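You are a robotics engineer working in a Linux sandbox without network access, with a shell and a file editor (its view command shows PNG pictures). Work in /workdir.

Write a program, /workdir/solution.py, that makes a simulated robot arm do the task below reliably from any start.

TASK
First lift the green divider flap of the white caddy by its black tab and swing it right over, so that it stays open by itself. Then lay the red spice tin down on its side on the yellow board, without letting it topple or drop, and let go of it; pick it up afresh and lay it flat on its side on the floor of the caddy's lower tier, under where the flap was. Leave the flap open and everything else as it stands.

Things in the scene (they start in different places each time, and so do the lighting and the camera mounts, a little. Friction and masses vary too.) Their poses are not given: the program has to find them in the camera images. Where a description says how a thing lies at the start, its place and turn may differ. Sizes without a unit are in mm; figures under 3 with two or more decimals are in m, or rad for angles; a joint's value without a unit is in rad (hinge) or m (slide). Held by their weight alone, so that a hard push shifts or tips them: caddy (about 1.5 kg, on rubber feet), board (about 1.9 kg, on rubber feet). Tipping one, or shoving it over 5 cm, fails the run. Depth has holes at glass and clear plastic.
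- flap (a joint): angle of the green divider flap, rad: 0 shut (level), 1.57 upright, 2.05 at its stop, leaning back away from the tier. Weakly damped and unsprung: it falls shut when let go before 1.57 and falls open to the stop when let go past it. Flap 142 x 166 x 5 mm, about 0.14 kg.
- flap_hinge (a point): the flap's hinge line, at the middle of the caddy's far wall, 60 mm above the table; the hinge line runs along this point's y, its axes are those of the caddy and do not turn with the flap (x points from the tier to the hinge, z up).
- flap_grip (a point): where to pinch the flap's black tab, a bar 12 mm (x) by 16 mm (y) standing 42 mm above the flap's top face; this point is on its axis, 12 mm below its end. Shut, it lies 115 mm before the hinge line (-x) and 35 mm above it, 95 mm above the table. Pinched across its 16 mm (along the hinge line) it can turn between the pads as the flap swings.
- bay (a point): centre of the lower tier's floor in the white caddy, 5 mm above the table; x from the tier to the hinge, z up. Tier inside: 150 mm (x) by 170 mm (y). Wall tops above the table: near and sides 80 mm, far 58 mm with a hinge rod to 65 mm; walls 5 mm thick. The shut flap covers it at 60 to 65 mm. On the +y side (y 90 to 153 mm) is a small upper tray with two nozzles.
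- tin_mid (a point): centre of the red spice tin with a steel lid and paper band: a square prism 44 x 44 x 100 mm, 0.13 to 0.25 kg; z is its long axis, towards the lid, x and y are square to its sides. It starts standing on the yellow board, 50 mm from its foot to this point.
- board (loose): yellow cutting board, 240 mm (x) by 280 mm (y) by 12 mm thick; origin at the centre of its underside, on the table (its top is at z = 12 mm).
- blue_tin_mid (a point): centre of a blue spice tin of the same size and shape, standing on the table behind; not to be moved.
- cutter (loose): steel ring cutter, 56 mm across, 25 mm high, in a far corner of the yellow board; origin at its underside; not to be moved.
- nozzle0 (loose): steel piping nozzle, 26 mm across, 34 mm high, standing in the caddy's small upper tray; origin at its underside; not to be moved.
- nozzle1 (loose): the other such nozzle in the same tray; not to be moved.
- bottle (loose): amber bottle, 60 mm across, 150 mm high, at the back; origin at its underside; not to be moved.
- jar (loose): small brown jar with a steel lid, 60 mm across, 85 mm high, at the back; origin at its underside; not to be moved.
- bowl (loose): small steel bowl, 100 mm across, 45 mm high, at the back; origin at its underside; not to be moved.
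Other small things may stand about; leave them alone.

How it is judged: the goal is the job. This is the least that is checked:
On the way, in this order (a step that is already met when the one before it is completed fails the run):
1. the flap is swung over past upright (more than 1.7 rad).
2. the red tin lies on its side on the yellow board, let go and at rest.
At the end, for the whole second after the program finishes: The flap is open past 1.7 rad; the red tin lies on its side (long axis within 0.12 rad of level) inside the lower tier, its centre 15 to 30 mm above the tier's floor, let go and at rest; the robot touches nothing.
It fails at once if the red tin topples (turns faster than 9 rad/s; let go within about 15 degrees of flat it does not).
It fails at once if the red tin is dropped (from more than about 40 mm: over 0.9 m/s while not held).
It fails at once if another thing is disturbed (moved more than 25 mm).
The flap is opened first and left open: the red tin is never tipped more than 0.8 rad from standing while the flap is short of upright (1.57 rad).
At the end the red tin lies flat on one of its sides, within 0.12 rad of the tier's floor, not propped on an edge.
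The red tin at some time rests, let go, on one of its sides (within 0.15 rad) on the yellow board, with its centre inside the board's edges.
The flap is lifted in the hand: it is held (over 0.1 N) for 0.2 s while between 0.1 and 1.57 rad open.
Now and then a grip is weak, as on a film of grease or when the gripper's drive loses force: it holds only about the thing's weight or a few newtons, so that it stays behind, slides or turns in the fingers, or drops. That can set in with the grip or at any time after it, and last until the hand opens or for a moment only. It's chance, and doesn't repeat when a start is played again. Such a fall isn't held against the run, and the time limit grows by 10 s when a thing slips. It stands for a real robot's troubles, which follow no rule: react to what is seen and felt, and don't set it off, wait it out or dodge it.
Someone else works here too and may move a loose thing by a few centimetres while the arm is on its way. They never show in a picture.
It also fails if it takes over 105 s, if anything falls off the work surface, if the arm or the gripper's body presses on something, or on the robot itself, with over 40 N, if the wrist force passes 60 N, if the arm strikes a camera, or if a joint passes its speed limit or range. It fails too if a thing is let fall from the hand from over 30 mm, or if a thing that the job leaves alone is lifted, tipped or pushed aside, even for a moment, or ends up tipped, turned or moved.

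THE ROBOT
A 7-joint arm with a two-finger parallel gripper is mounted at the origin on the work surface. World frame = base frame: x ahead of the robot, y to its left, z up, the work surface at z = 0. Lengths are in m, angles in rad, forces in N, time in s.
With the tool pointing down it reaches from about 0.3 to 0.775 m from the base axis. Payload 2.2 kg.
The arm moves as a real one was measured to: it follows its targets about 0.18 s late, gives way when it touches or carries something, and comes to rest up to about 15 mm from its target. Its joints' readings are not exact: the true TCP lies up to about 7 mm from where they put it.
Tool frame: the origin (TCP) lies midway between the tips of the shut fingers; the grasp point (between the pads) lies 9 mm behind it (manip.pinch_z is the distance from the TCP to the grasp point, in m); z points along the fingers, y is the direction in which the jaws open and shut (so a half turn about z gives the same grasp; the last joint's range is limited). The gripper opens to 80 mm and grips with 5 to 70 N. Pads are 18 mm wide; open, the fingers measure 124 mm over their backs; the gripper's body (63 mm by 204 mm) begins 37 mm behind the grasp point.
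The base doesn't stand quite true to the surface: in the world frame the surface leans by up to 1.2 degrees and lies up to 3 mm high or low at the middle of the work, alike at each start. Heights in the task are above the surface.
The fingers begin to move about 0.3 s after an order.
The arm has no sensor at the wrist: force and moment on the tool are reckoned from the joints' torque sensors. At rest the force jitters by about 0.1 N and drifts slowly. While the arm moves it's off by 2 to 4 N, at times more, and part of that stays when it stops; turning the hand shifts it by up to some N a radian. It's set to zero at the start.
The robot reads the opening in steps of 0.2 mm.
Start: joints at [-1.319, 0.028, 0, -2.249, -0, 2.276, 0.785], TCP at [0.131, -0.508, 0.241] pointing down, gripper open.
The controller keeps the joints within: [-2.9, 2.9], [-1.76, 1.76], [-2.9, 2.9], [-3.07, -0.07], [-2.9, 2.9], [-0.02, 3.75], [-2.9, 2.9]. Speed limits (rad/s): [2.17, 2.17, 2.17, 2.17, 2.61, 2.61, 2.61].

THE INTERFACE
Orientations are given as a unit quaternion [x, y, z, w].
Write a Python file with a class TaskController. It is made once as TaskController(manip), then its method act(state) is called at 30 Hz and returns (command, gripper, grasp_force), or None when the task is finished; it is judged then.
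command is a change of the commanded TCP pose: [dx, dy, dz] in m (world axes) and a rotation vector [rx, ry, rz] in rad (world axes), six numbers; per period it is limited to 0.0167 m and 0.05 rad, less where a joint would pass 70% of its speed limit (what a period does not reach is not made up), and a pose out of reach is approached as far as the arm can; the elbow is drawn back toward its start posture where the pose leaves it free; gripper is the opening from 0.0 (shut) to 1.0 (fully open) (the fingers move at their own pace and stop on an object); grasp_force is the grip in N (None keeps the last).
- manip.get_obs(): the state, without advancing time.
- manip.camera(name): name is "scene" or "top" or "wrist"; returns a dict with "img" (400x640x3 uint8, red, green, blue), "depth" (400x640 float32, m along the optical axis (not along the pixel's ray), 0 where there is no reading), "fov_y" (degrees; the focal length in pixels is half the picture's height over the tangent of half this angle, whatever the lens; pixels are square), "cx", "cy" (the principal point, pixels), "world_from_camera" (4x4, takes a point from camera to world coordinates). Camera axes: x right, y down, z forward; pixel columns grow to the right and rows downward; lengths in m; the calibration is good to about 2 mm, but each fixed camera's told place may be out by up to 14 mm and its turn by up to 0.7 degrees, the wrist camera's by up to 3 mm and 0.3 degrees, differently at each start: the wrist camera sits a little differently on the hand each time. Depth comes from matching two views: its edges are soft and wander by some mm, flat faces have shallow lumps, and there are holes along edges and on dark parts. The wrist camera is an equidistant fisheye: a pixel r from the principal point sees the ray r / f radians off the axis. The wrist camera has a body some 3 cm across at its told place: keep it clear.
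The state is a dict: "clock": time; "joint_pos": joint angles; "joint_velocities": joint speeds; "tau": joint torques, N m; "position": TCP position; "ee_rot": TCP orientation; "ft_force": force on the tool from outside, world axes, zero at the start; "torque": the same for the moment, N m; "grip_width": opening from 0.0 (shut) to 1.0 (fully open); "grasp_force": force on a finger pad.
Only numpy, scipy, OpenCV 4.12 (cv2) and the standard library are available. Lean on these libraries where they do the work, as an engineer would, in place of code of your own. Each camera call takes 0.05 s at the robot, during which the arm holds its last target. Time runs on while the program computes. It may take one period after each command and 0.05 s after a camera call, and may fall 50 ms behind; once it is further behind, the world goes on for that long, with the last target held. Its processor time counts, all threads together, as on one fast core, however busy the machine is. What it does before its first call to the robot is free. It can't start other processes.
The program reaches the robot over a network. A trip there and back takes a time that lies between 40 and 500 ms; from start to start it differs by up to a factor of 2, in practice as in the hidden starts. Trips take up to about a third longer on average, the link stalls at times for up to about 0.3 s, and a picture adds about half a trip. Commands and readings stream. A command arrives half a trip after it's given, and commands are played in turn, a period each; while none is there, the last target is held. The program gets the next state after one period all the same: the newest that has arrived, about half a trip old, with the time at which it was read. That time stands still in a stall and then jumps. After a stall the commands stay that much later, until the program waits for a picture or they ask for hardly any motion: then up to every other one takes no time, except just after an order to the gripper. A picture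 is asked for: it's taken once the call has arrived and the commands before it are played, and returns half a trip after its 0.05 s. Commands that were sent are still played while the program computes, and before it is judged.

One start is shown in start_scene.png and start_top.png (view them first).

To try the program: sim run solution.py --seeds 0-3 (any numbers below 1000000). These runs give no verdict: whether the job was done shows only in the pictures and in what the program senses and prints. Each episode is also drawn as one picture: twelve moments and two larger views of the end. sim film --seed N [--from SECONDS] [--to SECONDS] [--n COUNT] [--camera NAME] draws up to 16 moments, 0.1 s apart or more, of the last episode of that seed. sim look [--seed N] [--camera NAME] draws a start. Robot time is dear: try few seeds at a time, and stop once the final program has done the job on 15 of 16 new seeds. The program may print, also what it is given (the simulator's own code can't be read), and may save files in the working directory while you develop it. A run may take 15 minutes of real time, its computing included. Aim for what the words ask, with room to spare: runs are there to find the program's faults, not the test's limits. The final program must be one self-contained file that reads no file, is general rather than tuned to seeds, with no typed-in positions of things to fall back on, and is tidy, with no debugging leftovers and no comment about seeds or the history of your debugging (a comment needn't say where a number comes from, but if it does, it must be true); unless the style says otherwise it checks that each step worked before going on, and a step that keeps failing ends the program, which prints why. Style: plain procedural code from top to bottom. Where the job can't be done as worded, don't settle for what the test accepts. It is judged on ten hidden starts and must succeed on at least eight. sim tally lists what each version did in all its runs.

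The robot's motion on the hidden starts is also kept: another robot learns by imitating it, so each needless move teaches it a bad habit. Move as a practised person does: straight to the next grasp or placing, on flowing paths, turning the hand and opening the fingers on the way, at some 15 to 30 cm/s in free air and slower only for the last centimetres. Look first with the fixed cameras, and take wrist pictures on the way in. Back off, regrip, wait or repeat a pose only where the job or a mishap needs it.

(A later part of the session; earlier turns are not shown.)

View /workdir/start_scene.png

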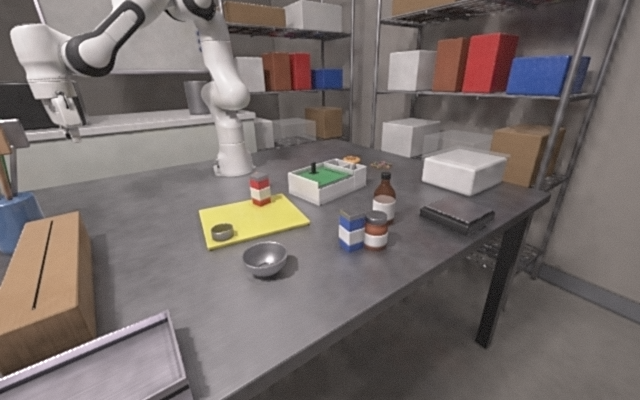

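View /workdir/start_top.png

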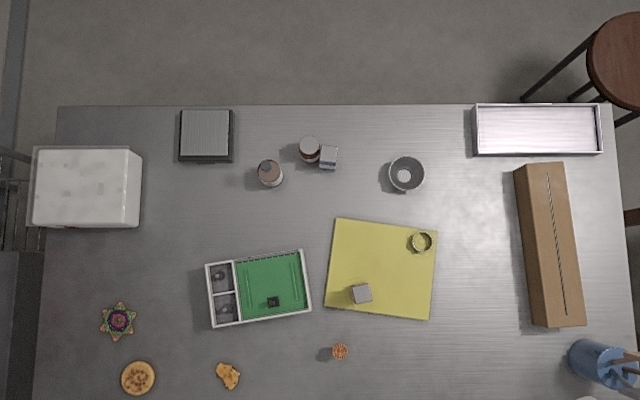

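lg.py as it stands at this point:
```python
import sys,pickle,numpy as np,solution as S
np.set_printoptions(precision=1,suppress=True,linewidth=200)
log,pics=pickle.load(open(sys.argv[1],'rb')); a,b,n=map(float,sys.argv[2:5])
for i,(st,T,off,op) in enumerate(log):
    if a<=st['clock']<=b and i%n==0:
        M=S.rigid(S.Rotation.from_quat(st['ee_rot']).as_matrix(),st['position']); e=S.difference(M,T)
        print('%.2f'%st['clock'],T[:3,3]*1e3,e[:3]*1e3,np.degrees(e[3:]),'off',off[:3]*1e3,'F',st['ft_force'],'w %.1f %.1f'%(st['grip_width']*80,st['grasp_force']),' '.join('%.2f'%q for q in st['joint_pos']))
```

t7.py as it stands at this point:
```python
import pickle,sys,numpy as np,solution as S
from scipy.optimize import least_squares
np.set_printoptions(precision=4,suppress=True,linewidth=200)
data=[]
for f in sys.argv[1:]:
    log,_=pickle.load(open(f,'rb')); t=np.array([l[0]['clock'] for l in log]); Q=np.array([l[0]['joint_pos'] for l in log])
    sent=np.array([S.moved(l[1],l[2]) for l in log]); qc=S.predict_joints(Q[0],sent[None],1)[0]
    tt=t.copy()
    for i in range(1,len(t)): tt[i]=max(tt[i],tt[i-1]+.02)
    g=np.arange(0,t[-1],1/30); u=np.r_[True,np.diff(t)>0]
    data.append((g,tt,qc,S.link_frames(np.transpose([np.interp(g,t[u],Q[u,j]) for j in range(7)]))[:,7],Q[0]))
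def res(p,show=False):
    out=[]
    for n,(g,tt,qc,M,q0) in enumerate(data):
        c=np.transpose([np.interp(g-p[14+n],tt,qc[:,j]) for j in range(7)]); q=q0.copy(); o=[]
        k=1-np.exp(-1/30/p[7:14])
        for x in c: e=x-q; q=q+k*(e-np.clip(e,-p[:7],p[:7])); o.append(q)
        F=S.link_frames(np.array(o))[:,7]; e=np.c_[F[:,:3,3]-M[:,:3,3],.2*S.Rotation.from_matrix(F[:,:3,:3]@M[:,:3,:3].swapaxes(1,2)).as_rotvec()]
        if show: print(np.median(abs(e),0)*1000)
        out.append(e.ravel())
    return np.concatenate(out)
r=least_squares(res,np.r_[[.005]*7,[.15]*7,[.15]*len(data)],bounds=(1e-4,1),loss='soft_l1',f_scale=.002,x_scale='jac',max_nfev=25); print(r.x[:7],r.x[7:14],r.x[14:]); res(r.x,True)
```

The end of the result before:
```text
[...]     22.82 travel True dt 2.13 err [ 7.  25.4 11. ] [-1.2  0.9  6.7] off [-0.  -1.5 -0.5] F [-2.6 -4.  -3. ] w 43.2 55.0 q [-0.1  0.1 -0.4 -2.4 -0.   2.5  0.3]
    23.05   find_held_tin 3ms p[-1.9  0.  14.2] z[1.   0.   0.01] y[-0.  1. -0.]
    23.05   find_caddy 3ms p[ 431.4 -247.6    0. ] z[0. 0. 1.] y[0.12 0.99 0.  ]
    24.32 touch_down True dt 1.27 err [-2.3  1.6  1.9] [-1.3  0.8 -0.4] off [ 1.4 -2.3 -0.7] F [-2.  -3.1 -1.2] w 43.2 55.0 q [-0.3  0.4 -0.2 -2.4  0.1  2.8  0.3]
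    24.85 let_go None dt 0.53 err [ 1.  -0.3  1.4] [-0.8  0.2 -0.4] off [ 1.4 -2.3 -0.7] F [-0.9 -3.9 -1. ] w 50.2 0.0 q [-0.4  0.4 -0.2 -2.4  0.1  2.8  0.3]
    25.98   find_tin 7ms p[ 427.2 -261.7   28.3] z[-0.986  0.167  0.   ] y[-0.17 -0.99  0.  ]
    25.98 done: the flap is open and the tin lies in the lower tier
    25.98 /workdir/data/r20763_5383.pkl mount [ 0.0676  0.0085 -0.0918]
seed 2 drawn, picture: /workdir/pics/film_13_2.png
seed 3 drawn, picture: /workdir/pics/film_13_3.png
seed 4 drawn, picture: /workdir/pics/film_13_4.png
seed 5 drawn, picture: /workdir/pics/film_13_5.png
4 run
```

```bash
cd /workdir; python3 lg.py data/r20771_5380.pkl 4.3 6.2 3 | cut -c1-170; echo;  python3 lg.py data/r20771_5380.pkl 11.3 15 3;echo; python3 lg.py data/r20767_5381.pkl 11.2 14 3; echo; python3 lg.py data/r20763_5383.pkl 18.8 21 3; echo; python3 lg.py data/r20763_5383.pkl 15.2 17.2 3;  python3 t7.py data/r207*
```

```text
4.37 [544.2 189.5 145.3] [-0.8  1.1 15.1] [ 0.5  0.2 -0.6] off [-1.5 -1.1 -4.8] F [1.8 1.2 1.6] w 46.1 0.0 -0.10 0.33 0.45 -2.11 -0.20 2.40 1.51
4.46 [542.6 187.8 130. ] [ 1.2  2.3 30.4] [ 0.6  0.2 -0.7] off [-2.5 -1.  -5.8] F [2.7 2.7 2.5] w 46.1 0.0 -0.10 0.33 0.44 -2.11 -0.20 2.40 1.51
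4.57 [542.2 187.2 115.2] [ 1.3  2.2 43.4] [ 0.4  0.3 -0.8] off [-2.3 -0.8 -5.5] F [1.8 2.9 3.5] w 46.1 0.0 -0.09 0.33 0.43 -2.11 -0.20 2.40 1.51
4.67 [542.1 187.1 104.4] [ 0.5  1.7 48.7] [ 0.2  0.6 -0.7] off [-1.6 -0.4 -5.1] F [0.3 1.4 1.6] w 46.1 0.0 -0.07 0.34 0.41 -2.11 -0.20 2.40 1.51
4.77 [542.2 187.   98.1] [-0.3  0.9 43.5] [ 0.   0.7 -0.5] off [-1.  -0.1 -4.7] F [ 1.4  0.9 -0.6] w 46.1 0.0 -0.05 0.36 0.39 -2.12 -0.21 2.43 1.51
4.86 [542.2 187.   95.1] [-1.2 -0.1 32.1] [ 0.   0.8 -0.2] off [-0.7  0.1 -4.5] F [0.7 0.5 0.5] w 46.1 0.0 -0.03 0.38 0.37 -2.12 -0.22 2.45 1.51
4.97 [542.2 187.   94.5] [-1.6 -0.5 16. ] [ 0.2  0.9 -0.1] off [-0.5  0.2 -4.5] F [ 0.2  1.1 -0.3] w 46.1 0.0 -0.01 0.41 0.34 -2.13 -0.22 2.49 1.51
5.06 [542.2 187.   94.5] [-1.9 -0.5  5.1] [ 0.3  1.  -0.1] off [-0.2  0.3 -4.5] F [-0.6  0.2 -1. ] w 46.1 0.0 0.00 0.43 0.32 -2.13 -0.22 2.51 1.51
5.16 [542.2 187.   94.5] [-2.1 -0.5 -2. ] [ 0.3  0.9 -0.1] off [ 0.   0.3 -4.4] F [0.7 0.5 0.9] w 46.1 0.0 0.02 0.45 0.31 -2.13 -0.22 2.52 1.51
5.27 [542.2 187.   94.5] [-1.6 -0.5 -4.4] [ 0.2  0.8 -0. ] off [ 0.2  0.4 -3.9] F [-0.8  0.2  0.6] w 46.1 0.0 0.03 0.45 0.29 -2.13 -0.22 2.53 1.51
5.37 [542.2 187.   94.5] [-1.1 -0.2 -4.8] [0.  0.5 0.1] off [ 0.4  0.4 -3.3] F [-1.7  1.6  2. ] w 46.1 0.0 0.05 0.45 0.28 -2.13 -0.22 2.54 1.51
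5.47 [542.2 187.   94.5] [-0.6 -0.1 -5.3] [-0.2  0.3  0.2] off [ 0.5  0.4 -2.7] F [-1.7  1.1  1.3] w 46.1 0.0 0.06 0.45 0.27 -2.13 -0.22 2.54 1.51
5.56 [542.2 187.   94.5] [-0.3 -0.1 -5.7] [-0.3  0.2  0.3] off [ 0.5  0.5 -2.1] F [-2.   1.7  1.9] w 45.8 0.0 0.07 0.45 0.26 -2.13 -0.22 2.54 1.51
5.66 [542.2 187.   94.5] [ 0.1 -0.3 -6.1] [-0.5  0.   0.3] off [ 0.5  0.5 -1.3] F [-1.3  1.4  1.3] w 39.0 0.0 0.08 0.45 0.25 -2.13 -0.22 2.55 1.51
5.77 [542.2 187.   94.5] [ 0.5 -0.5 -6.5] [-0.7 -0.1  0.4] off [ 0.5  0.5 -0.8] F [-0.9  0.4  2.2] w 28.9 0.0 0.09 0.45 0.24 -2.13 -0.22 2.55 1.51
5.86 [542.2 187.   94.5] [ 0.7 -0.6 -6.7] [-0.7 -0.2  0.3] off [ 0.5  0.5 -0.8] F [-1.   0.7  2.3] w 19.6 0.0 0.09 0.45 0.23 -2.13 -0.22 2.55 1.51
5.97 [542.4 186.9  95.3] [ 0.6  0.6 -7.4] [-0.6 -0.3  0.1] off [1.  0.6 0.2] F [-1.5  2.3  0.6] w 16.0 10.0 0.10 0.45 0.23 -2.13 -0.21 2.55 1.51
6.07 [544.4 186.5 100.4] [ -1.4   1.  -12.6] [-0.6 -0.3 -0.2] off [3.  0.9 4.6] F [-1.2  2.6  0. ] w 16.0 10.0 0.11 0.45 0.22 -2.13 -0.21 2.55 1.51
6.17 [548.8 185.5 110.5] [ -5.8   2.  -22.7] [-0.7 -0.4 -0.3] off [4.9 1.3 9.2] F [-0.2  2.7 -0. ] w 16.0 10.0 0.12 0.45 0.21 -2.13 -0.20 2.55 1.51

11.30 [ 490.5 -164.9  151.8] [49.1 54.3 12.3] [-2.4 -6.3  0.1] off [-5.1 -0.9 -4. ] F [ 1.6  1.  -1.1] w 80.0 0.0 -0.17 0.63 -0.04 -1.54 0.01 1.51 0.82
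11.78 [ 490.2 -165.   151.6] [ 1.6 -1.2 -4.6] [-0.3  0.3 -0.3] off [-4.9 -1.  -3.9] F [ 2.6 -0.1  0.2] w 80.0 0.0 -0.24 0.65 -0.07 -1.58 -0.03 1.45 0.73
11.88 [ 486.7 -165.6  149. ] [ 5.2  0.2 -1.9] [-0.2  0.2 -0.8] off [-3.  -1.5 -2.5] F [ 2.   0.3 -0.2] w 80.0 0.0 -0.24 0.65 -0.07 -1.58 -0.03 1.45 0.73
11.98 [ 477.4 -167.1  142.2] [14.6  2.4  4.9] [-0.1  0.  -2.3] off [ 0.  -2.4  0.4] F [1.5 0.5 0.4] w 80.0 0.0 -0.24 0.65 -0.07 -1.58 -0.03 1.45 0.73
12.09 [ 465.1 -168.8  132.8] [27.   4.2 14.4] [ 0.  -0.2 -4.2] off [ 1.4 -2.8  2.1] F [ 1.9  0.1 -0.3] w 80.0 0.0 -0.24 0.65 -0.07 -1.58 -0.03 1.45 0.73
12.18 [ 453.1 -169.3  122.4] [38.5  3.7 24.6] [ 0.1 -0.3 -4.9] off [ 1.2 -2.8  2.6] F [ 2.   1.9 -0.1] w 80.0 0.0 -0.24 0.65 -0.07 -1.58 -0.04 1.45 0.72
12.29 [ 441.7 -168.4  111.5] [47.6 -0.3 32.5] [-0.1 -0.4 -4.1] off [ 0.8 -2.4  3.1] F [ 2.5  1.2 -0. ] w 80.0 0.0 -0.24 0.65 -0.07 -1.60 -0.05 1.46 0.71
12.38 [ 431.7 -167.3  101.6] [52.3 -4.4 36.3] [-0.4 -0.6 -2.7] off [ 0.2 -1.8  3.7] F [-0.2  0.8  0.5] w 80.0 0.0 -0.24 0.64 -0.07 -1.63 -0.07 1.49 0.70
12.49 [ 425.  -166.6   94.9] [49.  -6.9 32.9] [-0.6 -0.6 -1.3] off [-0.5 -1.2  4.5] F [ 0.9  0.3 -2. ] w 80.0 0.0 -0.24 0.63 -0.07 -1.68 -0.09 1.53 0.69
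12.58 [ 421.2 -166.2   91.2] [42.6 -6.5 26.6] [-0.7 -0.5 -0.7] off [-1.2 -0.6  5.5] F [ 0.  -0.3 -2.3] w 80.0 0.0 -0.24 0.62 -0.07 -1.73 -0.10 1.57 0.68
12.69 [ 419.7 -166.    89.6] [31.8 -4.2 16.3] [-0.7 -0.3 -0.4] off [-2.  -0.4  6.6] F [ 0.5 -0.3 -0.2] w 80.0 0.0 -0.24 0.61 -0.07 -1.78 -0.11 1.61 0.68
12.78 [ 419.5 -166.    89.4] [22.6 -1.8  8.5] [-0.5 -0.1 -0.2] off [-2.8 -0.3  7.5] F [-0.1  2.4 -2.5] w 80.0 0.0 -0.24 0.60 -0.07 -1.82 -0.11 1.64 0.68
12.88 [ 419.5 -166.    89.4] [14.9  0.3  3.2] [-0.4 -0.  -0.1] off [-3.6 -0.4  8.2] F [ 0.4  1.9 -2.3] w 80.0 0.0 -0.24 0.59 -0.07 -1.85 -0.11 1.66 0.68
12.99 [ 419.5 -166.    89.4] [9.7 1.8 1.5] [-0.3  0.  -0.1] off [-4.2 -0.7  8.7] F [ 0.6  1.9 -1.1] w 80.0 0.0 -0.24 0.58 -0.07 -1.88 -0.11 1.68 0.68
13.08 [ 419.5 -166.    89.4] [7.4 2.5 2.3] [-0.3 -0.  -0. ] off [-4.5 -1.   9.1] F [ 1.4  0.8 -2.2] w 80.0 0.0 -0.24 0.57 -0.07 -1.89 -0.11 1.68 0.68
13.19 [ 419.5 -166.    89.4] [6.2 2.9 4.3] [-0.3 -0.1 -0. ] off [-5.1 -1.4  8.8] F [-0.8  0.2 -1.7] w 80.0 0.0 -0.24 0.56 -0.07 -1.90 -0.11 1.68 0.68
13.29 [ 419.5 -166.    89.4] [5.5 3.  6. ] [-0.3 -0.2 -0. ] off [-5.8 -1.7  8.2] F [ 0.1  1.6 -1. ] w 80.0 0.0 -0.24 0.56 -0.07 -1.90 -0.11 1.68 0.68
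13.38 [ 419.5 -166.    89.4] [4.9 2.9 6.9] [-0.3 -0.2 -0.1] off [-6.4 -2.1  7.4] F [-0.3  0.1 -1.3] w 80.0 0.0 -0.24 0.56 -0.07 -1.90 -0.11 1.68 0.68
13.49 [ 419.5 -166.    89.4] [4.3 2.7 7.2] [-0.4 -0.3 -0.1] off [-6.9 -2.4  6.6] F [-0.6  0.6 -1.1] w 80.0 0.0 -0.24 0.55 -0.07 -1.91 -0.11 1.68 0.68
13.59 [ 419.5 -166.    89.4] [3.6 2.4 6.7] [-0.4 -0.2 -0.1] off [-7.4 -2.7  5.7] F [-0.5  0.5 -1.6] w 80.0 0.0 -0.24 0.55 -0.07 -1.91 -0.11 1.68 0.68
13.69 [ 419.5 -166.    89.4] [2.8 2.2 6. ] [-0.4 -0.2 -0.1] off [-7.7 -3.   5. ] F [ 2.   1.7 -2. ] w 80.0 0.0 -0.24 0.55 -0.07 -1.91 -0.11 1.69 0.68
13.79 [ 419.5 -166.    89.4] [2.1 2.1 5.3] [-0.4 -0.2 -0.1] off [-8.  -3.2  4.3] F [ 2.1  1.3 -2.8] w 80.0 0.0 -0.24 0.55 -0.07 -1.91 -0.11 1.69 0.68
13.89 [ 419.5 -166.    89.4] [1.4 1.9 4.8] [-0.4 -0.2 -0.1] off [-8.2 -3.5  3.7] F [ 2.1  1.  -2. ] w 80.0 0.0 -0.24 0.55 -0.07 -1.91 -0.11 1.69 0.68
13.98 [ 419.5 -166.    89.4] [0.9 1.7 4.3] [-0.4 -0.1 -0.1] off [-8.3 -3.7  3.2] F [ 1.9  1.8 -3. ] w 80.0 0.0 -0.24 0.55 -0.07 -1.92 -0.11 1.69 0.68
14.09 [ 419.5 -166.    89.4] [0.4 1.4 3.9] [-0.3 -0.1 -0.1] off [-8.4 -3.9  2.7] F [ 1.7  1.4 -2.5] w 80.0 0.0 -0.24 0.55 -0.07 -1.92 -0.11 1.69 0.68
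14.19 [ 419.5 -166.    89.4] [0.  1.2 3.5] [-0.3 -0.2 -0.1] off [-8.4 -4.   2.3] F [ 2.1  1.4 -2. ] w 80.0 0.0 -0.24 0.55 -0.07 -1.92 -0.11 1.69 0.68
14.28 [ 419.5 -166.    89.4] [-0.2  1.1  3.3] [-0.2 -0.2 -0.1] off [-8.4 -4.1  1.8] F [ 1.7  1.8 -2.6] w 80.0 0.0 -0.24 0.55 -0.07 -1.92 -0.11 1.70 0.68
14.39 [ 419.5 -166.    89.4] [-0.5  0.9  3.1] [-0.2 -0.2 -0.1] off [-8.4 -4.3  1.5] F [ 1.9  2.1 -1.5] w 80.0 0.0 -0.24 0.55 -0.07 -1.92 -0.11 1.70 0.68
14.49 [ 419.5 -166.    89.4] [-0.6  0.8  2.9] [-0.2 -0.2 -0.1] off [-8.3 -4.4  1.1] F [ 2.2  2.  -1.8] w 75.4 0.0 -0.24 0.55 -0.07 -1.92 -0.11 1.70 0.68
14.59 [ 419.5 -166.    89.4] [-0.8  0.7  2.8] [-0.1 -0.2 -0. ] off [-8.2 -4.4  0.8] F [ 1.9  2.7 -1.5] w 66.0 0.0 -0.24 0.55 -0.07 -1.92 -0.11 1.70 0.68
14.68 [ 419.5 -166.    89.4] [-0.8  0.6  2.8] [-0.1 -0.2 -0. ] off [-8.2 -4.5  0.5] F [ 2.2  2.3 -1.8] w 57.0 0.0 -0.24 0.55 -0.07 -1.92 -0.11 1.70 0.68
14.78 [ 419.5 -166.    89.4] [-0.9  0.5  2.7] [-0.1 -0.2 -0. ] off [-8.2 -4.5  0.5] F [ 1.9  2.6 -2.1] w 47.0 0.2 -0.24 0.55 -0.07 -1.92 -0.11 1.70 0.68
14.89 [ 419.5 -166.    90.5] [-0.9  0.4  1.6] [-0.1 -0.2 -0. ] off [-8.5 -4.4  0.5] F [ 1.9  2.3 -1.3] w 43.4 55.0 -0.24 0.55 -0.07 -1.92 -0.11 1.70 0.68
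14.99 [ 419.7 -165.7   97.2] [-1.1  0.1 -5.1] [-0.2 -0.1 -0.1] off [-10.1  -4.    1.2] F [ 1.9  2.4 -1.3] w 43.4 55.0 -0.24 0.55 -0.07 -1.92 -0.11 1.70 0.68

11.38 [562.9 247.9 136.2] [ 0.9 -1.2 -8.2] [-0.9  0.5  0.8] off [-1.8  1.3 -7.7] F [-1.3 -0.7 -2. ] w 80.0 0.0 0.08 0.80 0.20 -1.43 0.41 1.65 1.53
11.47 [558.3 251.8 133.2] [ 5.8 -5.7 -5.2] [-1.   0.6  1. ] off [-0.8  1.3 -4.7] F [-2.2 -0.5 -3.4] w 80.0 0.0 0.08 0.80 0.20 -1.43 0.41 1.65 1.53
11.58 [549.2 259.3 126.6] [ 14.9 -13.3   1.4] [-1.   0.9  1.5] off [ 0.   1.6 -0.5] F [-2.4 -0.3 -3.1] w 80.0 0.0 0.08 0.80 0.20 -1.43 0.41 1.65 1.54
11.68 [539.4 267.  117. ] [ 24.9 -21.   10.9] [-1.1  1.   1.8] off [-0.1  1.8  1.1] F [-2.5 -0.8 -3. ] w 80.0 0.0 0.08 0.80 0.20 -1.43 0.41 1.65 1.54
11.78 [530.4 273.8 106. ] [ 34.2 -25.8  21. ] [-0.9  0.8  1.6] off [-1.1  1.8  0.6] F [-2.  -2.1 -1.5] w 80.0 0.0 0.08 0.80 0.21 -1.44 0.41 1.66 1.54
11.88 [522.9 279.4  96.4] [ 39.7 -25.8  28. ] [-0.5  0.4  1.1] off [-2.9  1.7 -1.1] F [ 0.  -1.5 -1.7] w 80.0 0.0 0.08 0.79 0.22 -1.46 0.42 1.69 1.54
11.98 [518.  283.1  90.2] [ 38.7 -21.3  29.4] [-0.1  0.1  0.6] off [-4.8  1.2 -2.5] F [-0.5 -2.1 -1.4] w 80.0 0.0 0.08 0.78 0.23 -1.49 0.43 1.73 1.54
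12.08 [515.4 285.   86.8] [ 32.3 -15.   24.7] [0.  0.1 0.3] off [-6.3  0.9 -2.7] F [ 0.5 -1.3 -0.5] w 80.0 0.0 0.08 0.77 0.24 -1.53 0.44 1.77 1.54
12.18 [514.4 285.7  85.6] [23.7 -8.8 16.1] [0.  0.3 0.2] off [-7.3  0.5 -2.3] F [ 1.1 -1.3  0.9] w 80.0 0.0 0.08 0.77 0.25 -1.57 0.44 1.80 1.54
12.28 [514.3 285.8  85.5] [13.4 -3.3  5.5] [-0.2  0.6  0.1] off [-8.2  0.3 -1.9] F [-0.1 -0.3 -1.5] w 80.0 0.0 0.09 0.77 0.26 -1.61 0.45 1.83 1.54
12.38 [514.3 285.8  85.5] [ 5.5 -0.  -2.4] [-0.3  0.9 -0. ] off [-8.9  0.2 -1.5] F [-1.6 -1.3 -0. ] w 80.0 0.0 0.09 0.77 0.27 -1.63 0.45 1.86 1.54
12.47 [514.3 285.8  85.5] [ 1.   1.2 -6.8] [-0.4  1.1 -0.1] off [-9.2  0.1 -0.9] F [-2.3 -0.7 -3.1] w 80.0 0.0 0.09 0.77 0.27 -1.65 0.45 1.87 1.54
12.57 [514.3 285.8  85.5] [-0.9  1.1 -8. ] [-0.5  1.  -0.1] off [-9.1 -0.1  0.1] F [-0.1  1.5 -2.7] w 80.0 0.0 0.09 0.77 0.27 -1.66 0.45 1.88 1.53
12.68 [514.3 285.8  85.5] [-1.6  0.9 -7.2] [-0.5  0.9 -0.2] off [-8.9 -0.2  1. ] F [-0.7 -0.8 -3.2] w 80.0 0.0 0.09 0.76 0.27 -1.66 0.45 1.88 1.53
12.78 [514.3 285.8  85.5] [-1.9  0.7 -5.7] [-0.6  0.7 -0.2] off [-8.7 -0.3  1.7] F [-2.  -0.4 -1.8] w 80.0 0.0 0.09 0.76 0.27 -1.67 0.46 1.88 1.53
12.88 [514.3 285.8  85.5] [-2.1  0.5 -4.3] [-0.6  0.5 -0.1] off [-8.5 -0.4  2.3] F [-2.3  0.3 -2. ] w 80.0 0.0 0.09 0.75 0.27 -1.67 0.46 1.89 1.53
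12.97 [514.3 285.8  85.5] [-2.2  0.5 -3.2] [-0.6  0.4 -0.1] off [-8.2 -0.4  2.7] F [-0.7 -0.6 -3.6] w 80.0 0.0 0.09 0.75 0.27 -1.68 0.46 1.89 1.53
13.07 [514.3 285.8  85.5] [-2.2  0.5 -2.2] [-0.6  0.3 -0.1] off [-8.  -0.5  3. ] F [-1.6  0.  -3.5] w 80.0 0.0 0.09 0.74 0.27 -1.68 0.46 1.89 1.53
13.18 [514.3 285.8  85.5] [-2.1  0.5 -1.6] [-0.5  0.2 -0.1] off [-7.7 -0.5  3.2] F [-1.5  0.1 -2.9] w 80.0 0.0 0.09 0.74 0.27 -1.68 0.46 1.89 1.53
13.28 [514.3 285.8  85.5] [-2.   0.4 -1.1] [-0.4  0.1 -0.1] off [-7.4 -0.6  3.4] F [-1.9 -0.9 -2.9] w 80.0 0.0 0.09 0.74 0.27 -1.68 0.46 1.89 1.53
13.38 [514.3 285.8  85.5] [-1.8  0.2 -0.7] [-0.4  0.1 -0.1] off [-7.2 -0.6  3.5] F [-0.7 -0.2 -3.8] w 78.8 0.0 0.09 0.74 0.27 -1.68 0.46 1.89 1.53
13.48 [514.3 285.8  85.5] [-1.6  0.1 -0.5] [-0.3  0.  -0.1] off [-7.  -0.6  3.5] F [-1.2 -0.  -3.1] w 70.8 0.0 0.09 0.74 0.28 -1.68 0.46 1.89 1.53
13.57 [514.3 285.8  85.5] [-1.5 -0.  -0.3] [-0.2  0.  -0.1] off [-6.8 -0.6  3.6] F [-0.8  0.7 -3.5] w 61.8 0.0 0.08 0.74 0.28 -1.68 0.46 1.89 1.53
13.68 [514.3 285.8  85.5] [-1.3 -0.1 -0.1] [-0.2  0.  -0.1] off [-6.8 -0.6  3.6] F [-0.6  0.6 -2.9] w 51.2 0.0 0.08 0.74 0.28 -1.68 0.46 1.89 1.53
13.78 [514.3 285.8  85.6] [-1.2 -0.1 -0. ] [-0.1 -0.  -0.1] off [-6.8 -0.6  3.6] F [-1.5  0.4 -2.8] w 43.4 55.0 0.08 0.74 0.28 -1.68 0.46 1.89 1.53
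13.88 [514.3 285.9  87.9] [-1.2 -0.2 -2.4] [-0.1 -0.  -0.1] off [-7.  -0.6  5.3] F [-1.4  0.6 -2.6] w 43.4 55.0 0.08 0.74 0.28 -1.68 0.46 1.89 1.53
13.98 [514.8 285.8  97. ] [ -1.6  -0.2 -11.5] [ 0.1  0.5 -0.3] off [-7.1 -1.   9. ] F [-1.6  0.6 -2.7] w 43.4 55.0 0.08 0.74 0.28 -1.68 0.46 1.89 1.53

18.92 [548.7 154.  104.1] [-3.2  6.4 -0.1] [ 1.8 -0.3  0.8] off [ 0.5 -0.4 -0.4] F [ 2.3 -7.2  1.1] w 80.0 0.0 0.23 0.39 0.06 -2.15 -0.01 2.54 -0.39
19.02 [548.6 152.8  97.5] [-2.2  5.3  6.7] [ 1.3 -0.   0.6] off [-1.  -0.3 -2.1] F [ 1.  -7.1  0.5] w 80.0 0.0 0.23 0.39 0.05 -2.15 -0.01 2.54 -0.38
19.12 [548.5 151.2  84.1] [-1.4  4.4 20.1] [0.9 0.3 0.5] off [-1.2 -0.  -2.9] F [ 1.2 -7.1 -0. ] w 80.0 0.0 0.23 0.39 0.04 -2.15 -0.01 2.54 -0.38
19.22 [548.4 150.6  69.6] [-1.1  3.7 34.5] [0.8 0.4 0.4] off [ 1.6  0.7 -1. ] F [ 0.1 -5.3  1.3] w 80.0 0.0 0.23 0.39 0.04 -2.15 -0.01 2.54 -0.38
19.32 [548.4 150.5  59.1] [-1.2  3.2 42. ] [0.8 0.4 0.3] off [4.6 1.5 1. ] F [ 2.1 -6.5  1.3] w 80.0 0.0 0.23 0.40 0.04 -2.15 -0.01 2.54 -0.38
19.42 [548.4 150.4  53. ] [-0.4  3.  40.5] [0.9 0.2 0.3] off [5.5 1.6 1.7] F [ 2.7 -8.5  2.6] w 80.0 0.0 0.23 0.41 0.04 -2.15 -0.01 2.56 -0.38
19.52 [548.4 150.4  50.3] [ 0.1  2.6 30.9] [ 1.  -0.1  0.2] off [5.6 1.4 1.8] F [ 2.9 -8.6  1.1] w 80.0 0.0 0.23 0.44 0.04 -2.15 -0.01 2.60 -0.38
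19.62 [548.4 150.4  49.8] [-0.2  1.8 17.8] [ 1.1 -0.2  0.1] off [5.6 1.2 1.8] F [ 4.  -6.2  0.4] w 80.0 0.0 0.23 0.47 0.04 -2.15 -0.01 2.63 -0.38
19.73 [548.4 150.4  49.8] [-1.   1.   8.5] [ 1.1 -0.2  0. ] off [5.7 1.1 1.9] F [ 3.5 -7.   2.2] w 80.0 0.0 0.23 0.49 0.04 -2.15 -0.01 2.65 -0.38
19.82 [548.4 150.4  49.8] [-1.4  0.6  3.9] [ 1.  -0.2 -0. ] off [5.8 1.  1.8] F [ 2.2 -7.8  0.1] w 80.0 0.0 0.23 0.50 0.03 -2.15 -0.01 2.66 -0.38
19.92 [548.4 150.4  49.8] [-1.1  0.5  2.5] [ 1.  -0.2  0. ] off [6.  0.9 1.9] F [ 1.1 -8.1  0.5] w 80.0 0.0 0.23 0.50 0.03 -2.15 -0.01 2.66 -0.38
20.02 [548.4 150.4  49.8] [-0.2  0.7  3.1] [ 0.9 -0.3  0. ] off [6.1 0.9 1.8] F [ 1.8 -8.6  0.2] w 80.0 0.0 0.24 0.50 0.03 -2.15 -0.01 2.66 -0.38
20.12 [548.4 150.4  49.8] [0.6 1.  3.7] [ 0.9 -0.5  0.1] off [6.  0.8 1.5] F [ 1.2 -7.   0.2] w 80.0 0.0 0.24 0.50 0.03 -2.15 -0.01 2.66 -0.38
20.22 [548.4 150.4  49.8] [1.1 1.1 4. ] [ 0.8 -0.5  0.1] off [5.9 0.6 1. ] F [ 1.  -6.6  0.5] w 80.0 0.0 0.24 0.50 0.02 -2.14 -0.01 2.66 -0.38
20.32 [548.4 150.4  49.8] [1.2 1.1 4.1] [ 0.8 -0.6  0.2] off [5.8 0.5 0.5] F [ 0.7 -7.   0.5] w 76.6 0.0 0.25 0.50 0.02 -2.14 -0.01 2.66 -0.38
20.42 [548.4 150.4  49.8] [1.3 1.  4.1] [ 0.7 -0.6  0.2] off [5.6 0.4 0. ] F [ 0.5 -7.4  0.3] w 67.7 0.0 0.25 0.50 0.02 -2.14 -0.01 2.66 -0.38
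20.52 [548.4 150.4  49.8] [1.3 0.9 4.1] [ 0.6 -0.6  0.3] off [ 5.5  0.3 -0.3] F [ 1.4 -7.2  0.3] w 57.0 0.0 0.25 0.50 0.02 -2.14 -0.02 2.66 -0.38
20.62 [548.4 150.4  49.8] [1.3 0.8 4. ] [ 0.6 -0.6  0.3] off [ 5.5  0.3 -0.3] F [ 1.6 -7.8  0.6] w 47.8 0.0 0.25 0.50 0.01 -2.14 -0.02 2.66 -0.38
20.73 [548.4 150.4  50.1] [1.2 0.8 3.5] [ 0.5 -0.6  0.3] off [ 5.2  0.2 -0.6] F [ 1.  -8.1  1.9] w 43.2 55.0 0.25 0.50 0.01 -2.14 -0.02 2.66 -0.38
20.81 [548.4 150.4  54.5] [ 1.2  0.8 -0.8] [ 0.5 -0.6  0.3] off [ 2.9 -0.5 -0.5] F [ 0.9 -7.9  2. ] w 43.2 55.0 0.26 0.50 0.01 -2.14 -0.02 2.66 -0.38
20.92 [548.1 149.5  65.9] [  1.5   1.7 -12.2] [ 0.5 -0.6  0.6] off [-1.5 -1.7 -0.3] F [ 0.9 -8.   2.5] w 43.2 55.0 0.26 0.50 0.01 -2.14 -0.02 2.66 -0.38

15.26 [545.  133.5 106.2] [-10.7  -7.3  -1.4] [-0.7  1.8 -0.9] off [-5.1 -2.2  3. ] F [-0.  -9.  -5.3] w 43.4 55.0 -0.55 0.46 0.64 -2.25 0.91 2.54 -1.40
15.26 [545.3 133.1  99.5] [-11.   -6.9   5.3] [-0.8  1.6 -0.9] off [-3.9 -3.5  2.6] F [-0.  -9.  -5.3] w 43.4 55.0 -0.55 0.46 0.64 -2.25 0.91 2.54 -1.40
15.47 [545.6 132.6  85.9] [-11.5  -3.9  19.8] [-0.8  0.7 -0.1] off [-2.1 -5.   2.1] F [ 0.5 -9.9 -6.1] w 43.4 55.0 -0.55 0.46 0.65 -2.25 0.92 2.53 -1.42
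15.57 [545.6 132.1  70. ] [-11.6  -2.8  35.9] [-0.9  0.5 -0. ] off [-0.4 -5.2  1.8] F [  1.6 -10.5  -6.3] w 43.4 55.0 -0.55 0.46 0.65 -2.25 0.92 2.53 -1.42
15.68 [545.5 131.9  55.5] [-11.4  -2.5  50.4] [-0.8  0.5 -0. ] off [ 0.9 -4.9  1.6] F [  1.4 -11.2  -5.6] w 43.4 55.0 -0.55 0.46 0.65 -2.25 0.92 2.53 -1.42
15.78 [545.3 131.7  45.6] [-11.7  -2.6  58.2] [-0.7  0.5 -0. ] off [ 1.7 -4.6  1.5] F [ 1.6 -9.3 -4.5] w 43.4 55.0 -0.55 0.47 0.65 -2.25 0.92 2.53 -1.43
15.88 [545.3 131.6  39.7] [-11.3  -4.6  57.9] [-0.6  0.4 -0.1] off [ 1.6 -4.6  1.5] F [ 0.7 -9.2 -2.9] w 43.4 55.0 -0.55 0.49 0.64 -2.24 0.93 2.54 -1.44
15.97 [545.2 131.5  35. ] [-10.6  -7.   50.5] [-0.6  0.4 -0.3] off [ 1.6 -4.7  1.4] F [  1.6 -11.9  -3.5] w 43.4 55.0 -0.55 0.52 0.63 -2.24 0.93 2.56 -1.47
16.07 [545.2 131.5  31.8] [-10.1  -7.9  38.6] [-0.5  0.4 -0.3] off [ 2.8 -3.7  1.3] F [  1.1 -10.7  -5.1] w 43.4 55.0 -0.54 0.56 0.62 -2.22 0.93 2.58 -1.49
16.18 [545.2 131.5  30.8] [-9.8 -7.7 25.2] [-0.2  0.5 -0.3] off [ 4.  -2.7  1.3] F [  1.9 -11.6  -7.5] w 43.4 55.0 -0.53 0.60 0.61 -2.21 0.93 2.60 -1.51
16.28 [545.2 131.5  30.8] [-9.5 -7.  13.6] [ 0.   0.6 -0.3] off [ 4.8 -2.1  1.3] F [ 1.7 -9.3 -4.7] w 43.4 55.0 -0.53 0.64 0.61 -2.19 0.94 2.61 -1.53
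16.38 [545.2 131.5  30.8] [-8.8 -6.5  7.4] [ 0.1  0.6 -0.3] off [ 4.8 -2.1  1.3] F [  1.2 -11.6  -7.6] w 43.4 55.0 -0.52 0.66 0.60 -2.18 0.94 2.62 -1.54
16.48 [545.2 131.5  32.8] [-7.4 -5.8  1.7] [ 0.2  0.5 -0.2] off [ 4.8 -2.1  1.3] F [  3.3 -12.4  -4.7] w 43.4 55.0 -0.52 0.67 0.60 -2.18 0.94 2.62 -1.54
16.58 [545.2 131.5  32.8] [-5.4 -4.7  0.7] [ 0.3  0.4 -0.2] off [ 4.8 -2.1  1.3] F [ 2.5 -9.5 -4.6] w 43.4 55.0 -0.51 0.68 0.60 -2.17 0.94 2.62 -1.55
16.68 [545.2 131.5  32.8] [-3.8 -3.8  1. ] [ 0.3  0.2 -0.2] off [ 4.8 -2.1  1.3] F [ 1.1 -8.8 -4.7] w 43.4 55.0 -0.51 0.68 0.60 -2.16 0.94 2.62 -1.55
16.77 [545.2 131.5  32.8] [-3.  -3.2  1.3] [ 0.3  0.2 -0.2] off [ 4.8 -2.1  1.3] F [  0.2 -11.8  -3.7] w 43.4 55.0 -0.51 0.68 0.60 -2.16 0.94 2.62 -1.55
16.88 [545.2 131.5  32.8] [-2.5 -2.9  1.5] [ 0.3  0.1 -0.2] off [ 4.8 -2.1  1.3] F [ -0.7 -11.4  -3. ] w 43.4 55.0 -0.51 0.68 0.59 -2.16 0.94 2.62 -1.55
16.98 [545.2 131.5  32.8] [-2.2 -2.8  1.5] [ 0.3  0.1 -0.2] off [ 4.8 -2.1  1.3] F [ -0.5 -11.1  -3.2] w 43.4 55.0 -0.50 0.68 0.59 -2.16 0.94 2.62 -1.55
17.07 [545.2 131.5  32.8] [-1.6 -2.7  1.7] [ 0.3  0.1 -0.3] off [ 4.9 -1.9  1.3] F [ -1.5 -11.5  -3. ] w 49.5 0.0 -0.50 0.68 0.59 -2.16 0.95 2.62 -1.55
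17.18 [545.  129.8  34.6] [-0.5 -0.9  0.5] [ 0.4  0.  -0.4] off [ 3.5 -1.1  1.4] F [ -0.  -10.9  -2. ] w 58.9 0.0 -0.50 0.68 0.59 -2.16 0.95 2.62 -1.55
[0.0007 0.0073 0.0012 0.0114 0.0186 0.0097 0.0243] [0.097  0.1565 0.0907 0.1462 0.1108 0.1257 0.1189] [0.2581 0.2977 0.3    0.2874]
[2.9742 2.3741 2.9971 1.767  1.3049 0.8866]
[2.8006 1.34   2.8469 1.7327 1.7725 0.869 ]
[2.5297 2.6021 2.9661 2.2196 1.4252 1.0536]
[3.4507 1.2862 3.0987 1.5431 1.8556 1.0569]
```

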